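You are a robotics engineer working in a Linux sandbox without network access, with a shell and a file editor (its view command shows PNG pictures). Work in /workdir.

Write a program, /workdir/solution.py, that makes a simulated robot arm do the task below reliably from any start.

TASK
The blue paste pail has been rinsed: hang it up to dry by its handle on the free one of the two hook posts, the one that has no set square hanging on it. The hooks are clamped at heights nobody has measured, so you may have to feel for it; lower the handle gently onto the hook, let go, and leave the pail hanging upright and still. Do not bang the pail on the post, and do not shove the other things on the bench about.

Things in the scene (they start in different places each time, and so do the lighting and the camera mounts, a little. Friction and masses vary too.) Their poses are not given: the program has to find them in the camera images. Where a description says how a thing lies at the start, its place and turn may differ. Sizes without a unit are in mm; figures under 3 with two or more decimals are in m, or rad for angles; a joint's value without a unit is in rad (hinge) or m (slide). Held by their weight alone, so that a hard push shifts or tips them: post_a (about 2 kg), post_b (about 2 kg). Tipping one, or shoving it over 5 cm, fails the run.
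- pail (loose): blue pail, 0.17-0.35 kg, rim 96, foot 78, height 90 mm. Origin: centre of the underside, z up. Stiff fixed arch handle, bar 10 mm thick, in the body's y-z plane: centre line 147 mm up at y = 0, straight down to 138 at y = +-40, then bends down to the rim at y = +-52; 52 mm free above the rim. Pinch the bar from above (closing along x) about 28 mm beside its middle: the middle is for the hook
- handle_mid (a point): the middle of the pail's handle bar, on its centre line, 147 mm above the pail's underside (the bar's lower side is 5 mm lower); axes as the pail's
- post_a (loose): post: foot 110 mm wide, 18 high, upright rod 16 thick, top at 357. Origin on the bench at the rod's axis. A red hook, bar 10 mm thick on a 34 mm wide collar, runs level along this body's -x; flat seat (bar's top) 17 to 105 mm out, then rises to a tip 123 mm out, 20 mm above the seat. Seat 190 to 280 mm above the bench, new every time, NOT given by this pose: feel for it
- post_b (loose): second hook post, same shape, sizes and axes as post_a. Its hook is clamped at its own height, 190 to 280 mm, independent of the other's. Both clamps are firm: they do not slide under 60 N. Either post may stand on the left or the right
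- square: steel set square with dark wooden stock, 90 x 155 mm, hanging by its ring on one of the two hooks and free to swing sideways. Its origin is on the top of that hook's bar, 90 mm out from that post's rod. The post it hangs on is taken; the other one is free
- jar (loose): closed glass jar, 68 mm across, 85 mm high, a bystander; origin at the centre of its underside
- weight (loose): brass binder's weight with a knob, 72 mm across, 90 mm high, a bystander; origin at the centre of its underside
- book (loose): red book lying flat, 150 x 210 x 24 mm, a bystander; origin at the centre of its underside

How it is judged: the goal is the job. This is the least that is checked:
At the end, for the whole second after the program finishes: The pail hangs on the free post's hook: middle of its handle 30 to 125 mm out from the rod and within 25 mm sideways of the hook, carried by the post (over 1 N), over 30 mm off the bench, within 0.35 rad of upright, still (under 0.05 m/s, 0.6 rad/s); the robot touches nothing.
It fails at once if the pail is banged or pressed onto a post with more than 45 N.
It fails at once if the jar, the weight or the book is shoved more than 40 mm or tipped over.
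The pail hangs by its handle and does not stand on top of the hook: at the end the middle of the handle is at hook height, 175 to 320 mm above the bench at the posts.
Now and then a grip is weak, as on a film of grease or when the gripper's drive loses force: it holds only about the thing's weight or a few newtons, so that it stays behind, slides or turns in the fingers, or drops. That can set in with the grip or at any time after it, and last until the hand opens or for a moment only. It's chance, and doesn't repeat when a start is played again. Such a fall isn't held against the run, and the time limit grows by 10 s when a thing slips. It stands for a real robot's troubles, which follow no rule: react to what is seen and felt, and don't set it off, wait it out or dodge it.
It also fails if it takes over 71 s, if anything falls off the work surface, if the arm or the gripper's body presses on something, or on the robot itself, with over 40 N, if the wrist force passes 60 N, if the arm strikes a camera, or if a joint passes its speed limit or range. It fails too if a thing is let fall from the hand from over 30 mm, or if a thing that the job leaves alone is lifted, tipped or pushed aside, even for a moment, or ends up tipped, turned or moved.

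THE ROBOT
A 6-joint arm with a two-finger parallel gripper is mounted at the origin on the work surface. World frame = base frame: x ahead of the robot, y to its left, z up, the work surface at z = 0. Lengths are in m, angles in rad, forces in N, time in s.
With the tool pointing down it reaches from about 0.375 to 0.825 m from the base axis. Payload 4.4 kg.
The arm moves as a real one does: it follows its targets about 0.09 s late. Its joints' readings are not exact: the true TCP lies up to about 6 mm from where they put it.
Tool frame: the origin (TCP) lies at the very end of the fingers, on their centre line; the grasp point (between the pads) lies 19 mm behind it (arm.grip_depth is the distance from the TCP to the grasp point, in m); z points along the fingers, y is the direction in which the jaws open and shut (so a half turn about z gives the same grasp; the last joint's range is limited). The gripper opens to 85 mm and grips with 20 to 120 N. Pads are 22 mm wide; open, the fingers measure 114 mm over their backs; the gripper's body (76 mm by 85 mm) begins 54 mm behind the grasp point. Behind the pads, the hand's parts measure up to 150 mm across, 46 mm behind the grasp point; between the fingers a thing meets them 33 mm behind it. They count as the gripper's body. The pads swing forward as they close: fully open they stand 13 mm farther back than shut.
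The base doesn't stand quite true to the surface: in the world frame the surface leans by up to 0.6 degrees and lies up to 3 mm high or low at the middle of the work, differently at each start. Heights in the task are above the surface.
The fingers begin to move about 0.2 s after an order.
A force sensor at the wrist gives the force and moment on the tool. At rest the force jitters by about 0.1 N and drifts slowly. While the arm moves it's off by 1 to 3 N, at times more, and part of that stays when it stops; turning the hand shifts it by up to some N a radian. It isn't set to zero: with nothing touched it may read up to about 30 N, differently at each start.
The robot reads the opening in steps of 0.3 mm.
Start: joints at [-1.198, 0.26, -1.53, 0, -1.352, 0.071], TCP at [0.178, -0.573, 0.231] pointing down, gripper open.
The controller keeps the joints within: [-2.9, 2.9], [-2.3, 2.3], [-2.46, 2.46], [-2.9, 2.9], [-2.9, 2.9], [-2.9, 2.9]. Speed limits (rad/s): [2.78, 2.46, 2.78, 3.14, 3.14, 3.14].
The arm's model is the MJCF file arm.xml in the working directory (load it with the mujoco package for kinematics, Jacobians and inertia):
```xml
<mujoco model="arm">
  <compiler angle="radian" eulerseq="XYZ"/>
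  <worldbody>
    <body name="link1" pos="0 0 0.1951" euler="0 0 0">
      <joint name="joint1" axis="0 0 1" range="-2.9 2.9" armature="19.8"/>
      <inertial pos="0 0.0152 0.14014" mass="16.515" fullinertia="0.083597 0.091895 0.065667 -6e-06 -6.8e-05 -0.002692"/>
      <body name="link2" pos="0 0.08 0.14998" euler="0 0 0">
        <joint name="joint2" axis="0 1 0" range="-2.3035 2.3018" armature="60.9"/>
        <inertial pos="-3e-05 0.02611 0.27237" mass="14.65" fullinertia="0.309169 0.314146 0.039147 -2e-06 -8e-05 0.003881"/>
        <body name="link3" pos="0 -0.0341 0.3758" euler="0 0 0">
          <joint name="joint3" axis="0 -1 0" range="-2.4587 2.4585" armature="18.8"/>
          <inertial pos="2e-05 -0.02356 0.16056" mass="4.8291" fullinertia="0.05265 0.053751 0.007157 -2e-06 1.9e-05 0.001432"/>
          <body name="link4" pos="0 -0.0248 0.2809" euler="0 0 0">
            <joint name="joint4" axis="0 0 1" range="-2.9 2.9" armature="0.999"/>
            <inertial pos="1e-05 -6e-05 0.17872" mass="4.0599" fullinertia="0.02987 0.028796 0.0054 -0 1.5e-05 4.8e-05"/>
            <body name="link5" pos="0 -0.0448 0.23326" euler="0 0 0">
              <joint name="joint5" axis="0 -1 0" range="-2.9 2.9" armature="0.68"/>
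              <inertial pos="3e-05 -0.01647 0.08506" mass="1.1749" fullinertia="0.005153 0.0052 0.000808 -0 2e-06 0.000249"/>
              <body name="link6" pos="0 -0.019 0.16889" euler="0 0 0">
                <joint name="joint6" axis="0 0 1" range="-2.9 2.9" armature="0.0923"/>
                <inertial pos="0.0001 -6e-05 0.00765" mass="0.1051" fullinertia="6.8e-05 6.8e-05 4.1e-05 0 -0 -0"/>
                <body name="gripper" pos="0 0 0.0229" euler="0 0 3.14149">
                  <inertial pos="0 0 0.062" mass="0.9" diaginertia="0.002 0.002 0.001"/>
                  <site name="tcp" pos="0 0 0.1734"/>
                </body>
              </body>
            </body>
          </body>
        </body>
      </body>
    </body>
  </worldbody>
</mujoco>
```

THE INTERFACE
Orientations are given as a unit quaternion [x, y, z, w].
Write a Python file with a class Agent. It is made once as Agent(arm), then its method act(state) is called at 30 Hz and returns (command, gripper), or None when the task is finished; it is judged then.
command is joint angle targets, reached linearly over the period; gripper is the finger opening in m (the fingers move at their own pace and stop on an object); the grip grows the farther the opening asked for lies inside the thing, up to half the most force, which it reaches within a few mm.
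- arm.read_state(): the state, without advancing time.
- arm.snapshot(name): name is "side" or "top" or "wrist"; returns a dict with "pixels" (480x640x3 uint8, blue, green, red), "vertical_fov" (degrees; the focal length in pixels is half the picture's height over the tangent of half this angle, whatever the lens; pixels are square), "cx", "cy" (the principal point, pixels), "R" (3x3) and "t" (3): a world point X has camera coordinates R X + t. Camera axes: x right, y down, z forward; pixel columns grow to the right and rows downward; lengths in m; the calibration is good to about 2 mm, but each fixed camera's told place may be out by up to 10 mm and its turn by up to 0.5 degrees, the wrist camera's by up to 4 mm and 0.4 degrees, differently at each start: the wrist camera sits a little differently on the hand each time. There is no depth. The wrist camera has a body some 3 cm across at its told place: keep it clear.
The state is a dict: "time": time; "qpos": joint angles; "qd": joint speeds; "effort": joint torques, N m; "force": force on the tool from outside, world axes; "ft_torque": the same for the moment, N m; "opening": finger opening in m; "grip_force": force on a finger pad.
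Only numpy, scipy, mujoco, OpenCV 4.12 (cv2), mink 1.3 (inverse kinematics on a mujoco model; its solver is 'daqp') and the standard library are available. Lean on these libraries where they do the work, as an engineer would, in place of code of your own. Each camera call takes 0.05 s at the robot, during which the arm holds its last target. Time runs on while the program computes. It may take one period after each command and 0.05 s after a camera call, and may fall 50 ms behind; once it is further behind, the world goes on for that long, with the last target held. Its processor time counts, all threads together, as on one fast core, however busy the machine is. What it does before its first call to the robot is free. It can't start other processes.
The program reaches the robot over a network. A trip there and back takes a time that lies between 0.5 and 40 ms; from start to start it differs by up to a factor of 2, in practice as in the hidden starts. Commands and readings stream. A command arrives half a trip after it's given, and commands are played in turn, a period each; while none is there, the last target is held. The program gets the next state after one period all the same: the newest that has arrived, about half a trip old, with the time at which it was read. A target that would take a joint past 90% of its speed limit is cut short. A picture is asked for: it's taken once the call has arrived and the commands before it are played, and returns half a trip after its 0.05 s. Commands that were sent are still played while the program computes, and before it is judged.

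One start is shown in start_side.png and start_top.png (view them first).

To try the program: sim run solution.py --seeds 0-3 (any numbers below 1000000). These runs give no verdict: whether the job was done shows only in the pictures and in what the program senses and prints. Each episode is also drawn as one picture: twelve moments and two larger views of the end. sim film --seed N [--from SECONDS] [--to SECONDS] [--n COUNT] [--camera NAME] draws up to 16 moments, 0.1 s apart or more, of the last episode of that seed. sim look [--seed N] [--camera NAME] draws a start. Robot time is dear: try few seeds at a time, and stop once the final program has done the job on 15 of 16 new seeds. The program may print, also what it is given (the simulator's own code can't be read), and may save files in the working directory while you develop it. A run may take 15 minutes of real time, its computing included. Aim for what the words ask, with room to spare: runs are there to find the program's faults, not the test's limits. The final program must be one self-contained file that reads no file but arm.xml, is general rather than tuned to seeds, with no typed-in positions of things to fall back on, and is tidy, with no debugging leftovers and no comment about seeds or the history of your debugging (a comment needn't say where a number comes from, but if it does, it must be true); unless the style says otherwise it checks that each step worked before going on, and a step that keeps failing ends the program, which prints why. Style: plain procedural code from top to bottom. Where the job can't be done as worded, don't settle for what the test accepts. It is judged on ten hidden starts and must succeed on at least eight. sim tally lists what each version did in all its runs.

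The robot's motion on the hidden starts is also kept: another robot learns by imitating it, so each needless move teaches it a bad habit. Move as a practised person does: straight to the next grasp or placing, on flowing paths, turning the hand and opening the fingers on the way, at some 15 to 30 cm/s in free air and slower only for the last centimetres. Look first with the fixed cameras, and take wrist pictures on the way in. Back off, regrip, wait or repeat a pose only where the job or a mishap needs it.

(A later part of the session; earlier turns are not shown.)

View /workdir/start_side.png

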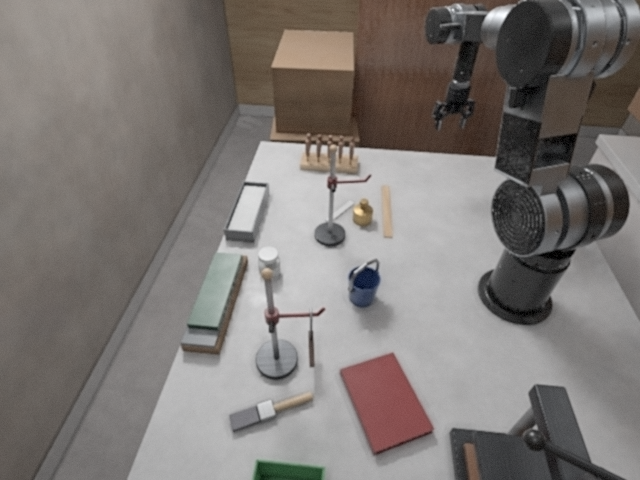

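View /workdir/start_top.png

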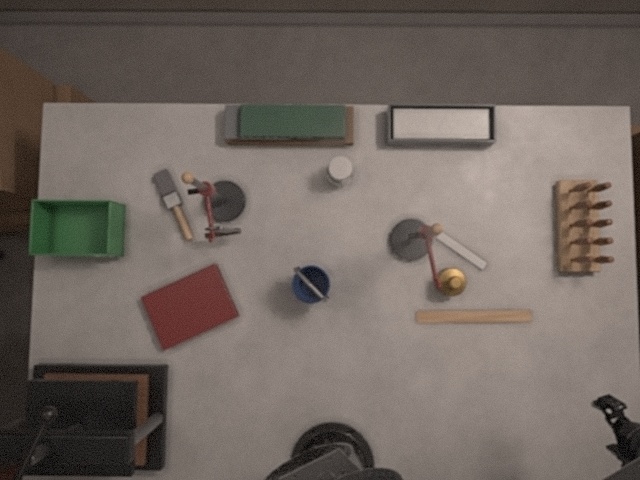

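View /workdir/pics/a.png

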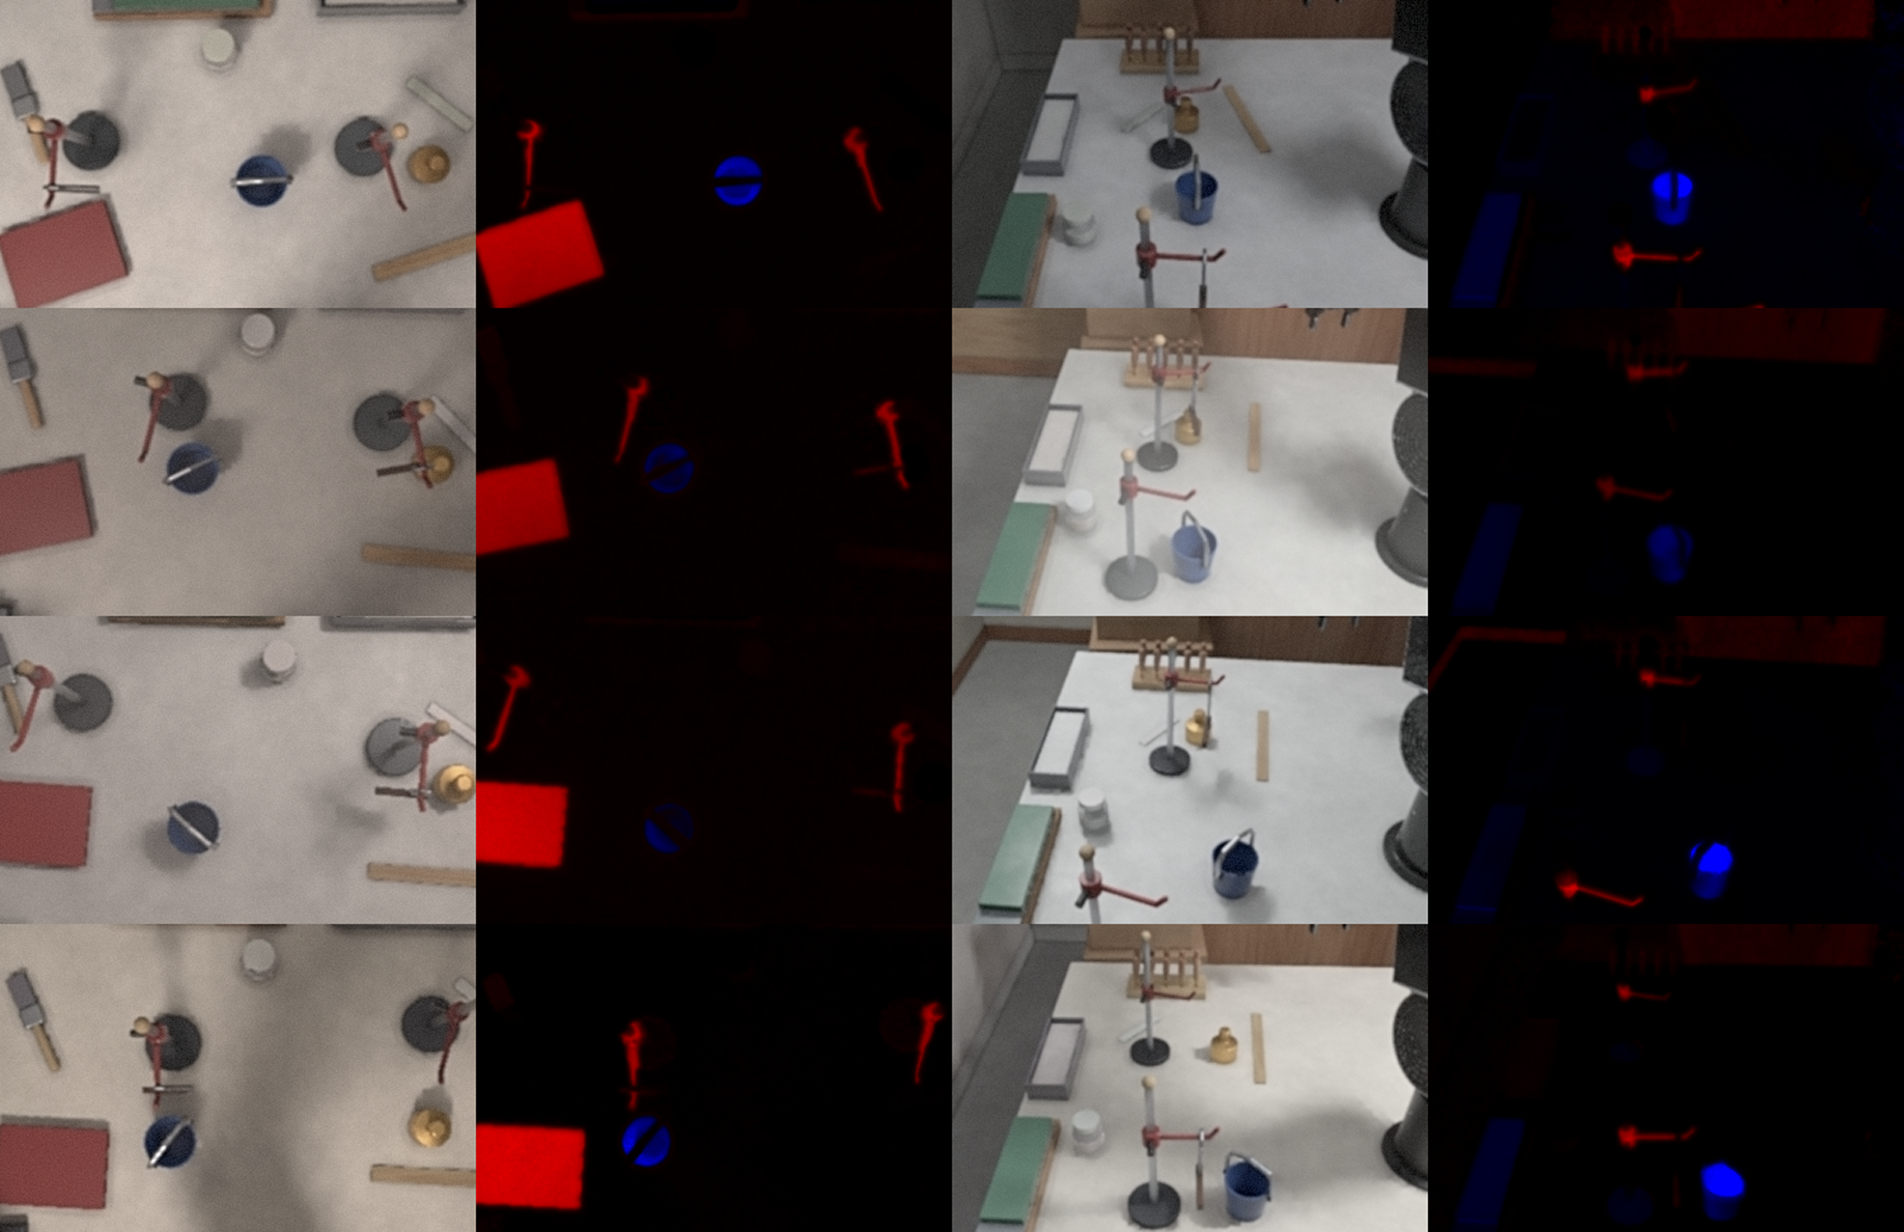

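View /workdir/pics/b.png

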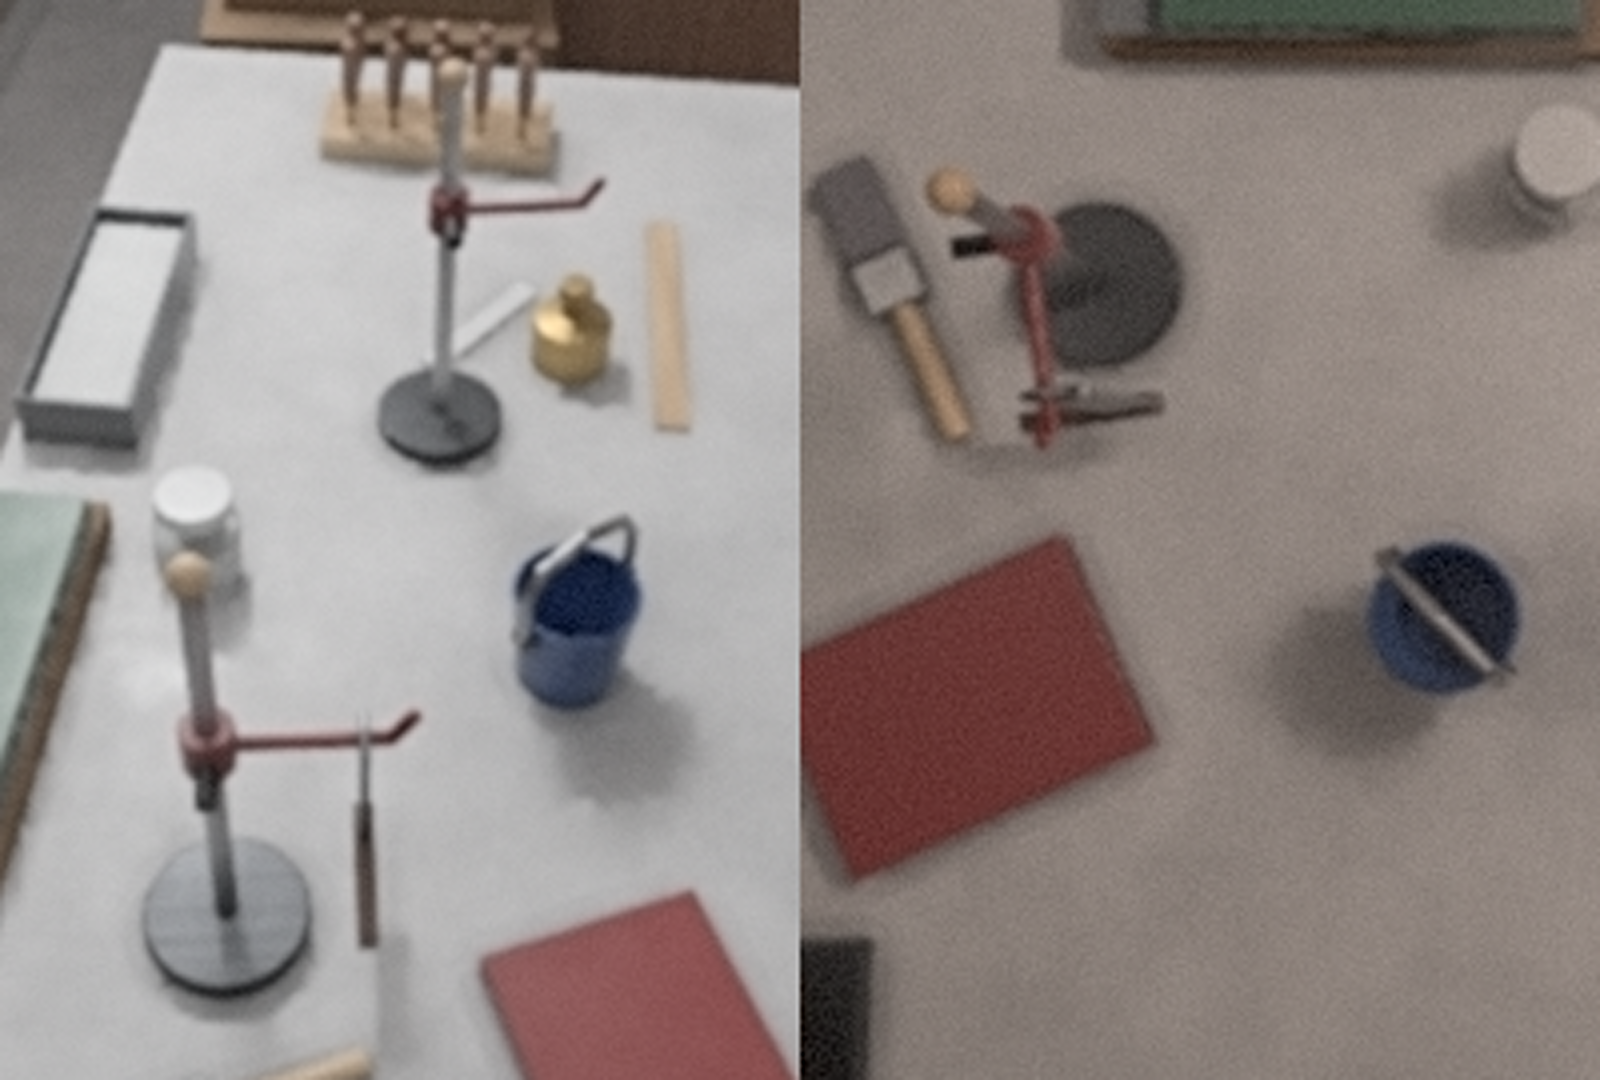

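```bash
cd /workdir; cat > head.py <<'E'
"""Hang the blue pail by its handle on the free hook post."""
import cv2
import mujoco
import numpy as np
from scipy.interpolate import CubicSpline
from scipy.spatial.transform import Rotation

cv2.setNumThreads(1)

DT = 1 / 30
UP = np.array([0.0, 0.0, 1.0])

# Sizes of the things (m).
RIM_R, FOOT_R, RIM_Z, HANDLE_Z, BAR_R = 0.048, 0.039, 0.090, 0.147, 0.005
HANDLE = np.array([[0, -0.052, 0.090], [0, -0.040, 0.138], [0, 0, 0.147],
                   [0, 0.040, 0.138], [0, 0.052, 0.090]])
COLLAR_R, SEAT_END, TIP_OUT, TIP_RISE, POST_TOP = 0.017, 0.105, 0.123, 0.020, 0.357
SQUARE_OUT = 0.090
WEIGHT_R, WEIGHT_TOP = 0.036, 0.090


class Failure(Exception):
    """A step that cannot be made to work."""

E
cat > vis.py <<'E'

# ---------------------------------------------------------------- geometry

def unit(v):
    return v / (np.linalg.norm(v, axis=-1, keepdims=True) + 1e-12)


def rot_z(angle):
    c, s = np.cos(angle), np.sin(angle)
    return np.array([[c, -s, 0], [s, c, 0], [0, 0, 1.0]])


def rot_vec(vector):
    return cv2.Rodrigues(np.asarray(vector, float))[0]


def pail_axes(pail):
    """A pail is (x, y, z of its origin, yaw, tilt about world x, tilt about world y)."""
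    return rot_vec([pail[4], pail[5], 0]) @ rot_z(pail[3])


def pail_points(pail, local):
    return np.asarray(local) @ pail_axes(pail).T + pail[:3]


def hook_points(hook, out, side=0.0, up=0.0):
    """A hook is (x, y of its rod, height of its seat, yaw); `up` counts from the seat."""
    local = np.stack(np.broadcast_arrays(-np.asarray(out, float), side, up), axis=-1)
    return local @ rot_z(hook[3]).T + hook[:3]


# ---------------------------------------------------------------- pictures

def make_view(shot):
    """A snapshot with its white-balanced colour measures."""
    R, t = np.array(shot["R"], float), np.array(shot["t"], float)
    pixels = shot["pixels"]
    sparse = pixels[::8, ::8].reshape(-1, 3).astype(np.float32)
    light = sparse.sum(axis=1)
    bench = np.median(sparse[light >= np.percentile(light, 60)], axis=0)
    image = cv2.GaussianBlur(pixels.astype(np.float32), (3, 3), 0.7)
    b, g, r = (c * np.float32(1 / w) for c, w in zip(cv2.split(image), bench))
    total = b + g + r
    scale = 1 / (total + 0.2)
    return {"R": R, "eye": -R.T @ t, "centre": np.array([shot["cx"], shot["cy"]]),
            "f": pixels.shape[0] / 2 / np.tan(np.radians(shot["vertical_fov"]) / 2),
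            "grey": total / 3,
            "blue": (b - np.maximum(r, (r + g) / 2)) * scale,
            "red": (r - g - np.maximum(g - b, 0)) * scale,
            "yellow": (g - b - np.maximum(r - g, 0) / 2) * scale}


def project(view, points):
    cam = (points - view["eye"]) @ view["R"].T
    return cam[..., :2] / np.maximum(cam[..., 2:], 1e-3) * view["f"] + view["centre"]


def back_project(view, pixel, height):
    ray = np.append((np.asarray(pixel) - view["centre"]) / view["f"], 1) @ view["R"]
    return view["eye"] + ray * (height - view["eye"][2]) / ray[2]


def sample(image, pixels, outside=0.0):
    grid = pixels.reshape(-1, pixels.shape[-2], 2).astype(np.float32)
    values = cv2.remap(image, grid, None, cv2.INTER_LINEAR, borderValue=outside)
    return values.reshape(pixels.shape[:-1])


def bar_outline(eye, start, end, radius, count):
    """Points on the two visible edges of a round bar, and the outward direction at each."""
    axis = start + np.linspace(0.08, 0.92, count)[:, None] * (end - start)
    across = unit(np.cross(end - start, axis - eye))
    outward = np.vstack([across, -across])
    return np.vstack([axis, axis]) + radius * outward, outward


def pail_outline(pail, eye):
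    """Edges where blue ends: rim, foot, walls, and the handle where it crosses the pail."""
    axes = pail_axes(pail)
    eye = (eye - pail[:3]) @ axes
    angle = np.linspace(0, 2 * np.pi, 48, endpoint=False)
    ring = np.column_stack([np.cos(angle), np.sin(angle), 0 * angle])
    wall_r = FOOT_R + (RIM_R - FOOT_R) * eye[2] / RIM_Z
    facing = ring @ eye > wall_r
    grazing = np.arccos(np.clip(wall_r / (np.hypot(*eye[:2]) + 1e-9), -1, 1))
    points = [ring * RIM_R + UP * RIM_Z, ring * FOOT_R]
    outward = [ring, ring]
    shown = [facing != (eye[2] > RIM_Z), facing != (eye[2] < 0)]
    share = np.linspace(0.2, 0.8, 5)[:, None]
    for sign in (-1, 1):
        normal = rot_z(np.arctan2(eye[1], eye[0]) + sign * grazing)[:, 0]
        points.append(normal * (FOOT_R + (RIM_R - FOOT_R) * share) + UP * RIM_Z * share)
        outward.append(np.tile(normal, (5, 1)))
        shown.append(np.full(5, 0.2 < grazing < 2.9))
    for start, end in zip(HANDLE[:-1], HANDLE[1:]):
        edge, away = bar_outline(eye, start, end, BAR_R, 7)
        points.append(edge)
        outward.append(-away)
        shown.append(hides_pail(eye, edge + 0.003 * away))
    return (np.vstack(points) @ axes.T + pail[:3], np.vstack(outward) @ axes.T,
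            np.concatenate(shown))


def hides_pail(eye, points):
    """Whether the pail's body lies behind each point, all in the pail's frame."""
    height = np.linspace(0, RIM_Z, 10)
    ray = points - eye
    reach = (height - eye[2]) / (ray[:, 2:] + 1e-9)
    radius = np.hypot(eye[0] + reach * ray[:, :1], eye[1] + reach * ray[:, 1:2])
    return ((radius < FOOT_R + (RIM_R - FOOT_R) * height / RIM_Z) & (reach > 1)).any(axis=1)


def hook_outline(hook, eye):
    """Edges where red ends: along the bar, round its tip and at the collar's flanks."""
    root, bend, tip = hook_points(hook, [0.024, SEAT_END, TIP_OUT], 0,
                                  np.array([0, 0, TIP_RISE]) - BAR_R)
    seat = bar_outline(eye, root, bend, BAR_R, 14)
    rise = bar_outline(eye, bend + 0.2 * (tip - bend), tip, BAR_R, 5)
    sight = unit(tip - eye)
    ahead = unit(tip - bend - sight * ((tip - bend) @ sight))
    cap = unit(ahead + np.linspace(-0.8, 0.8, 5)[:, None] * np.cross(sight, ahead))
    middle = hook[:3] - BAR_R * UP
    collar = bar_outline(eye, middle - 0.008 * UP, middle + 0.008 * UP, COLLAR_R, 3)
    points = np.vstack([seat[0], rise[0], tip + BAR_R * cap, collar[0]])
    return points, np.vstack([seat[1], rise[1], cap, collar[1]]), np.ones(len(points), bool)


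def find_edges(view, colour, outline, reach):
    """Look across each outline point, up to `reach` pixels, for the colour's steepest fall."""
    points, outward, shown = outline
    pixel = project(view, points)
    normal = unit(project(view, points + 0.001 * outward) - pixel)
    steps = np.arange(-reach - 2, reach + 3)
    profile = sample(view[colour], pixel[:, None] + steps[:, None] * normal[:, None], np.nan)
    fall = np.nan_to_num(profile[:, :-2] - profile[:, 2:])
    favour = 1 - 0.5 * (steps[2:-2] / reach) ** 2
    best = np.argmax(fall[:, 1:-1] * favour, axis=1) + 1
    before, peak, after = (fall[np.arange(len(best)), best + k] for k in (-1, 0, 1))
    fine = np.clip((after - before) / 2 / np.maximum(2 * peak - before - after, 1e-6), -0.5, 0.5)
    enough = max(0.012, 0.3 * np.percentile(peak[shown], 75))
    found = shown & (peak > enough)
    return pixel + (steps[best + 1] + fine)[:, None] * normal, normal, found


def fit_outline(views, colour, outline, guess, spread, reaches):
    """Fit a pose to the edges in the views. `spread` is how far each number may stray from
    the guess (0 holds it). Returns the pose and the share of the outline that was matched."""
    guess, spread = np.array(guess, float), np.array(spread, float)
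    pose, free = guess.copy(), np.flatnonzero(spread)
    for reach in reaches:
        slopes, gaps, expected = [], [], 0
        for view in views:
            shape = outline(pose, view["eye"])
            edge, normal, found = find_edges(view, colour, shape, reach)
            pixel = project(view, shape[0])
            moved = [project(view, outline(pose + 1e-4 * step, view["eye"])[0])
                     for step in np.eye(len(pose))[free]]
            slopes.append(((np.array(moved) - pixel) * normal).sum(axis=2).T[found] / 1e-4)
            gaps.append(((edge - pixel) * normal).sum(axis=1)[found])
            expected += shape[2].sum()
        slope, gap = np.vstack(slopes), np.concatenate(gaps)
        prior = np.diag(spread[free] ** -2)
        step = np.zeros(len(free))
        for tolerance in np.geomspace(reach, max(0.8, reach / 6), 6):
            weighted = slope.T / (1 + ((gap - slope @ step) / tolerance) ** 2) ** 2 / 4
            step = np.linalg.solve(weighted @ slope + prior,
                                   weighted @ gap + prior @ (guess - pose)[free])
        pose[free] += step
    return pose, np.sum(np.abs(gap - slope @ step) < 1.5) / expected


def largest_blob(measure, threshold):
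    """Centroid of the largest patch above the threshold, or None."""
    mask = (cv2.GaussianBlur(measure, (0, 0), 2.5) > threshold).astype(np.uint8)
    mask = cv2.morphologyEx(mask, cv2.MORPH_CLOSE, np.ones((9, 9), np.uint8))
    count, _, stats, centroids = cv2.connectedComponentsWithStats(mask)
    if count < 2 or stats[1:, cv2.CC_STAT_AREA].max() < 100:
        return None
    return centroids[1 + np.argmax(stats[1:, cv2.CC_STAT_AREA])]


def in_reach(view, measure, height):
    """The measure, blanked wherever the picture shows places that the arm cannot work at."""
    angle = np.linspace(-1.0, 1.0, 20)
    arc = np.column_stack([np.cos(angle), np.sin(angle), 0 * angle])
    border = project(view, np.vstack([0.25 * arc, 0.9 * arc[::-1]]) + height * UP)
    return measure * cv2.fillPoly(np.zeros_like(measure), [border.astype(np.int32)], 1.0)


def find_pail(top):
    """The pail standing on the bench, from above, and how well it matches."""
    blue = in_reach(top, top["blue"], RIM_Z)
    blob = largest_blob(blue, max(0.025, 0.4 * cv2.blur(blue, (9, 9)).max()))
    if blob is None:
        raise Failure("the pail is not to be seen")
    pail = np.append(back_project(top, blob, 0.075)[:2], np.zeros(4))
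    yaws = np.linspace(-np.pi / 2, np.pi / 2, 36, endpoint=False)
    along = np.linspace(-0.035, 0.035, 15)
    bar = np.column_stack([0 * along, along, np.interp(along, HANDLE[:, 1], HANDLE[:, 2])])
    for _ in range(2):
        lines = np.array([bar @ rot_z(yaw).T for yaw in yaws]) + pail[:3]
        pail[3] = yaws[np.argmin(sample(top["blue"], project(top, lines)).mean(axis=1))]
        pail, match = fit_outline([top], "blue", pail_outline, pail,
                                  [0.02, 0.02, 0, 0.2, 0, 0], (5, 3))
    return pail, match


def align_side_view(side, pail):
    """Shift the side camera so that it agrees with the top camera on the pail's place."""
    seen, match = fit_outline([side], "blue", pail_outline, pail,
                              [0.02, 0.02, 0, 0, 0, 0], (12, 8, 4, 3))
    if match > 0.3:
        side["eye"] = side["eye"] + pail[:3] - seen[:3]


def find_hooks(top, side):
    """Both hooks: thin red bars with a collar from above, their heights from the side."""
    for view in (top, side):
        view["thin"] = cv2.morphologyEx(np.maximum(view["red"], 0), cv2.MORPH_TOPHAT,
                                        np.ones((21, 21), np.uint8))
    out = np.concatenate([np.linspace(0.02, 0.12, 14), [0.012, 0, 0, -0.012, 0.008, 0.008]])
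    beside = np.concatenate([np.zeros(14), [0, 0.012, -0.012, 0, 0.01, -0.01]])
    rise = np.interp(out, [SEAT_END, TIP_OUT], [0, TIP_RISE]) - BAR_R
    shape = np.column_stack([-out, beside, rise])
    above = cv2.GaussianBlur(top["thin"], (0, 0), 1.0)
    above = np.sqrt(np.maximum(above, 0))
    abeam = np.sqrt(np.maximum(cv2.GaussianBlur(side["thin"], (0, 0), 1.5), 0))
    near = in_reach(top, cv2.blur(top["thin"], (9, 9)), 0.235)
    rows, columns = np.nonzero(near[::2, ::2] > 0.3 * near.max())
    rods = np.array([back_project(top, (2 * c, 2 * r), 0.235) for r, c in zip(rows, columns)])
    yaws = np.linspace(-1.2, 1.2, 41)
    shapes = np.array([shape @ rot_z(yaw).T for yaw in yaws])
    scores = np.array([sample(above, project(top, rods[:, None] + s)).mean(axis=1) for s in shapes])
    hooks = []
    for _ in range(2):
        turn, place = np.unravel_index(np.argmax(scores), scores.shape)
        scores[:, np.linalg.norm(rods - rods[place], axis=1) < 0.14] = 0
        pixel = project(top, rods[place])
        line = np.array([back_project(top, pixel, z) for z in np.arange(0.175, 0.3, 0.002)])
        rod = line[np.argmax(sample(abeam, project(side, line[:, None] + shapes[turn])).mean(axis=1))]
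        hook, match = fit_outline([top, side], "red", hook_outline, np.append(rod, yaws[turn]),
                                  [0.01, 0.01, 0.01, 0.1], (4, 3, 3))
        if match < 0.35:
            raise Failure("the two hooks are not to be seen")
        hooks.append(hook)
    return hooks


def square_evidence(views, hook):
    """How strongly a dark streak shows in the plane where the square would hang."""
    beside, below = np.meshgrid(np.linspace(-0.05, 0.05, 11), np.linspace(0.04, 0.17, 14))
    evidence = 0.0
    for view in views:
        grey = np.array([sample(view["grey"], project(view, hook_points(hook, out, beside, -below)))
                         for out in SQUARE_OUT + 0.003 * np.arange(-8, 9)])
        streak = 1 - grey[5:-5] / (np.minimum(grey[:-10], grey[10:]) + 1e-3)
        evidence += np.sort(streak.reshape(len(streak), -1), axis=1)[:, -40:].mean(axis=1).max()
    return evidence


def find_weight(top):
    """The brass weight's place on the bench, or None."""
    yellow = cv2.erode(cv2.blur(top["yellow"], (3, 3)), np.ones((9, 9), np.uint8))
    yellow = in_reach(top, yellow - 2 * np.maximum(top["blue"] + 0.05, 0), 0.05)
    blob = largest_blob(cv2.dilate(yellow, np.ones((9, 9), np.uint8)), max(0.02, 0.6 * yellow.max()))
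    return None if blob is None else back_project(top, blob, 0.05) * [1, 1, 0]

E
cat > t1.py <<'E'
from u import *
import time,sys
exec(open('head.py').read()+open('vis.py').read())
np.set_printoptions(precision=3,suppress=True,linewidth=200)
def draw(im,v,o,col,s):
    for p in project(v,o[0][o[2]]): cv2.circle(im,tuple(np.round((p+.5)*s-.5).astype(int)),1,col,-1)
ims=[]
for i in range(int(sys.argv[1]),int(sys.argv[2])):
    d=load(i);t=time.process_time()
    top,side=make_view(d['top']),make_view(d['side']); t1=time.process_time()-t
    pail,m=find_pail(top); e=side['eye'].copy(); align_side_view(side,pail)
    hooks=sorted(find_hooks(top,side),key=lambda h:-h[1]); ev=[square_evidence([top,side],h) for h in hooks]; w=find_weight(top)
    t=time.process_time()-t
    f=hooks[np.argmin(ev)];o=hooks[np.argmax(ev)]
    rel=lambda p,h:((p[:3]-h[:3])@rot_z(h[3])*[-1,1,1])[:2]
    print(i,'%.2f %.2f'%(t1,t),pail[[0,1,3]],'%.2f'%m,(side['eye']-e)[:2],*hooks,np.array(ev),'LR'[np.argmax(ev)],'pail/free',rel(pail,f),'/occ',rel(pail,o),'w/free',rel(w,f) if w is not None else None)
    row=[]
    for v,n,sl in((top,'top',np.s_[260:700,260:1040]),(side,'side',np.s_[260:700,440:840])):
        im=cv2.resize(d[n]['pixels'],None,fx=2,fy=2,interpolation=cv2.INTER_CUBIC)
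        draw(im,v,pail_outline(pail,v['eye']),(0,255,255),2)
        for h in hooks: draw(im,v,hook_outline(h,v['eye']),(0,255,0) if h is f else (255,255,0),2)
        if w is not None: cv2.circle(im,tuple((2*project(v,w+.05*UP)).astype(int)),4,(255,0,255),-1)
        row.append(im[sl])
    ims.append(np.hstack(row))
for k in range(0,len(ims),8): cv2.imwrite(f'pics/o{k//8}.png',grid(ims[k:k+8],2))
E
python t1.py 0 24
```

View /workdir/pics/o1.png

```text
0 0.02 0.10 [0.478 0.112 0.222] 0.52 [ 0.007 -0.001] [ 0.684  0.214  0.275 -0.319] [ 0.732 -0.089  0.255  0.109] [0.058 1.113] R pail/free [ 0.164 -0.161] /occ [0.23  0.227] w/free [0.194 0.363]
1 0.02 0.09 [ 0.505 -0.01   0.079] 0.51 [-0.007  0.019] [ 0.594  0.315  0.251 -0.039] [ 0.571 -0.206  0.187  0.28 ] [1.184 0.031] L pail/free [0.01  0.206] /occ [ 0.077 -0.329] w/free [-0.251  0.815]
2 0.01 0.08 [ 0.474 -0.04  -0.189] 0.51 [-0.001 -0.006] [ 0.7    0.13   0.245 -0.254] [ 0.724 -0.16   0.229 -0.313] [0.044 0.754] R pail/free [ 0.176 -0.222] /occ [0.275 0.037] w/free [ 0.044 -0.521]
3 0.01 0.12 [ 0.48  -0.075  0.358] 0.47 [0.002 0.002] [ 0.573  0.273  0.216 -0.198] [ 0.657 -0.175  0.196  0.01 ] [0.834 0.008] L pail/free [0.176 0.102] /occ [ 0.023 -0.36 ] w/free [0.06  0.814]
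4 0.01 0.12 [ 0.536 -0.019  0.763] 0.43 [-0.01   0.006] [ 0.703  0.183  0.231 -0.291] [ 0.675 -0.311  0.262 -0.202] [0.071 1.037] R pail/free [ 0.102 -0.241] /occ [0.195 0.259] w/free [0.237 0.406]
5 0.01 0.11 [ 0.417 -0.086  0.247] 0.53 [-0.001  0.006] [ 0.665  0.203  0.242 -0.296] [ 0.67  -0.232  0.272 -0.138] [0.952 0.022] L pail/free [0.271 0.11 ] /occ [ 0.153 -0.349] w/free [0.174 0.844]
6 0.01 0.10 [ 0.451 -0.139  0.736] 0.54 [ 0.003 -0.014] [ 0.654  0.293  0.209 -0.074] [ 0.701 -0.121  0.202 -0.125] [0.031 0.921] R pail/free [ 0.171 -0.445] /occ [ 0.247 -0.048] w/free [0.088 0.347]
7 0.01 0.07 [ 0.478 -0.155 -0.126] 0.51 [-0.007 -0.006] [0.591 0.334 0.219 0.183] [ 0.63  -0.099  0.232 -0.197] [ 1.236 -0.003] L pail/free [ 0.138 -0.084] /occ [ 0.199 -0.46 ] w/free [0.186 0.717]
8 0.01 0.08 [ 0.391 -0.203  0.058] 0.42 [0.011 0.008] [0.585 0.376 0.234 0.186] [ 0.74  -0.176  0.214 -0.076] [-0.     0.878] R pail/free [ 0.298 -0.533] /occ [ 0.346 -0.054] w/free [-0.042  0.299]
9 0.01 0.10 [ 0.465 -0.072  0.547] 0.49 [ 0.007 -0.006] [0.692 0.128 0.219 0.261] [ 0.663 -0.154  0.213  0.133] [0.965 0.097] L pail/free [0.185 0.107] /occ [ 0.271 -0.135] w/free [-0.049  0.78 ]
10 0.01 0.08 [0.518 0.089 0.506] 0.66 [-0.002 -0.009] [ 0.646  0.126  0.275 -0.208] [ 0.616 -0.266  0.262  0.224] [0.061 0.794] R pail/free [ 0.118 -0.063] /occ [0.017 0.369] w/free [0.15  0.499]
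11 0.01 0.08 [ 0.416 -0.037 -0.655] 0.44 [-0.021  0.006] [ 0.59   0.315  0.24  -0.286] [ 0.552 -0.251  0.222 -0.237] [0.031 1.086] R pail/free [ 0.068 -0.387] /occ [0.183 0.176] w/free [0.093 0.319]
12 0.01 0.08 [ 0.37  -0.199 -0.256] 0.41 [-0.011  0.015] [ 0.599  0.34   0.179 -0.272] [ 0.569 -0.132  0.264 -0.191] [0.669 0.024] L pail/free [ 0.182 -0.103] /occ [ 0.075 -0.58 ] w/free [0.123 0.76 ]
13 0.01 0.08 [ 0.482 -0.225  0.381] 0.52 [0.012 0.017] [ 0.7    0.159  0.207 -0.3  ] [ 0.676 -0.263  0.27  -0.149] [0.724 0.026] L pail/free [0.197 0.01 ] /occ [ 0.095 -0.431] w/free [ 0.158 -0.121]
14 0.01 0.09 [ 0.522  0.019 -0.094] 0.63 [-0.011  0.017] [0.652 0.144 0.249 0.147] [ 0.631 -0.129  0.235  0.208] [0.973 0.027] L pail/free [0.075 0.168] /occ [ 0.146 -0.104] w/free [-0.112  0.763]
15 0.01 0.08 [ 0.443  0.113 -0.678] 0.50 [ 0.002 -0.017] [ 0.675  0.333  0.295 -0.288] [ 0.599 -0.258  0.266 -0.064] [0.12  0.929] R pail/free [ 0.159 -0.277] /occ [0.18 0.36] w/free [0.189 0.291]
16 0.01 0.08 [ 0.525 -0.195  0.861] 0.55 [-0.012 -0.005] [0.632 0.201 0.217 0.256] [ 0.714 -0.21   0.276 -0.112] [1.051 0.092] L pail/free [ 0.189 -0.007] /occ [ 0.203 -0.356] w/free [0.218 0.84 ]
17 0.01 0.11 [ 0.479 -0.075  0.547] 0.54 [-0.006  0.025] [ 0.726  0.08   0.185 -0.062] [ 0.594 -0.261  0.21   0.069] [0.004 0.813] R pail/free [ 0.237 -0.17 ] /occ [0.102 0.193] w/free [0.171 0.554]
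18 0.01 0.09 [0.419 0.151 0.961] 0.49 [ 0.004 -0.021] [0.607 0.165 0.231 0.063] [ 0.652 -0.323  0.209 -0.269] [0.858 0.038] L pail/free [0.351 0.395] /occ [ 0.188 -0.002] w/free [0.311 0.916]
19 0.01 0.09 [ 0.524 -0.014  0.399] 0.63 [-0.007  0.011] [ 0.682  0.178  0.27  -0.011] [ 0.691 -0.174  0.273 -0.26 ] [1.087 0.095] L pail/free [0.203 0.112] /occ [ 0.156 -0.194] w/free [0.325 0.787]
20 0.02 0.11 [ 0.459 -0.026 -0.382] 0.44 [-0.007 -0.004] [0.639 0.102 0.249 0.289] [ 0.635 -0.263  0.235 -0.002] [ 1.004 -0.004] L pail/free [0.176 0.237] /occ [ 0.208 -0.071] w/free [0.039 0.915]
21 0.01 0.08 [0.474 0.131 0.292] 0.64 [0.012 0.013] [ 0.654  0.277  0.245 -0.271] [ 0.605 -0.243  0.196 -0.257] [0.049 1.005] R pail/free [ 0.135 -0.188] /occ [0.221 0.329] w/free [0.176 0.353]
22 0.01 0.07 [ 0.473  0.073 -0.082] 0.46 [ 0.004 -0.002] [0.676 0.091 0.241 0.215] [ 0.636 -0.132  0.236  0.062] [0.925 0.073] L pail/free [0.151 0.215] /occ [0.203 0.026] w/free [-0.001  0.771]
23 0.01 0.08 [ 0.366 -0.223 -0.601] 0.50 [-0.004  0.004] [ 0.686  0.135  0.227 -0.251] [ 0.623 -0.078  0.224 -0.185] [0.05  1.193] R pail/free [ 0.22  -0.426] /occ [ 0.225 -0.189] w/free [0.213 0.471]
```

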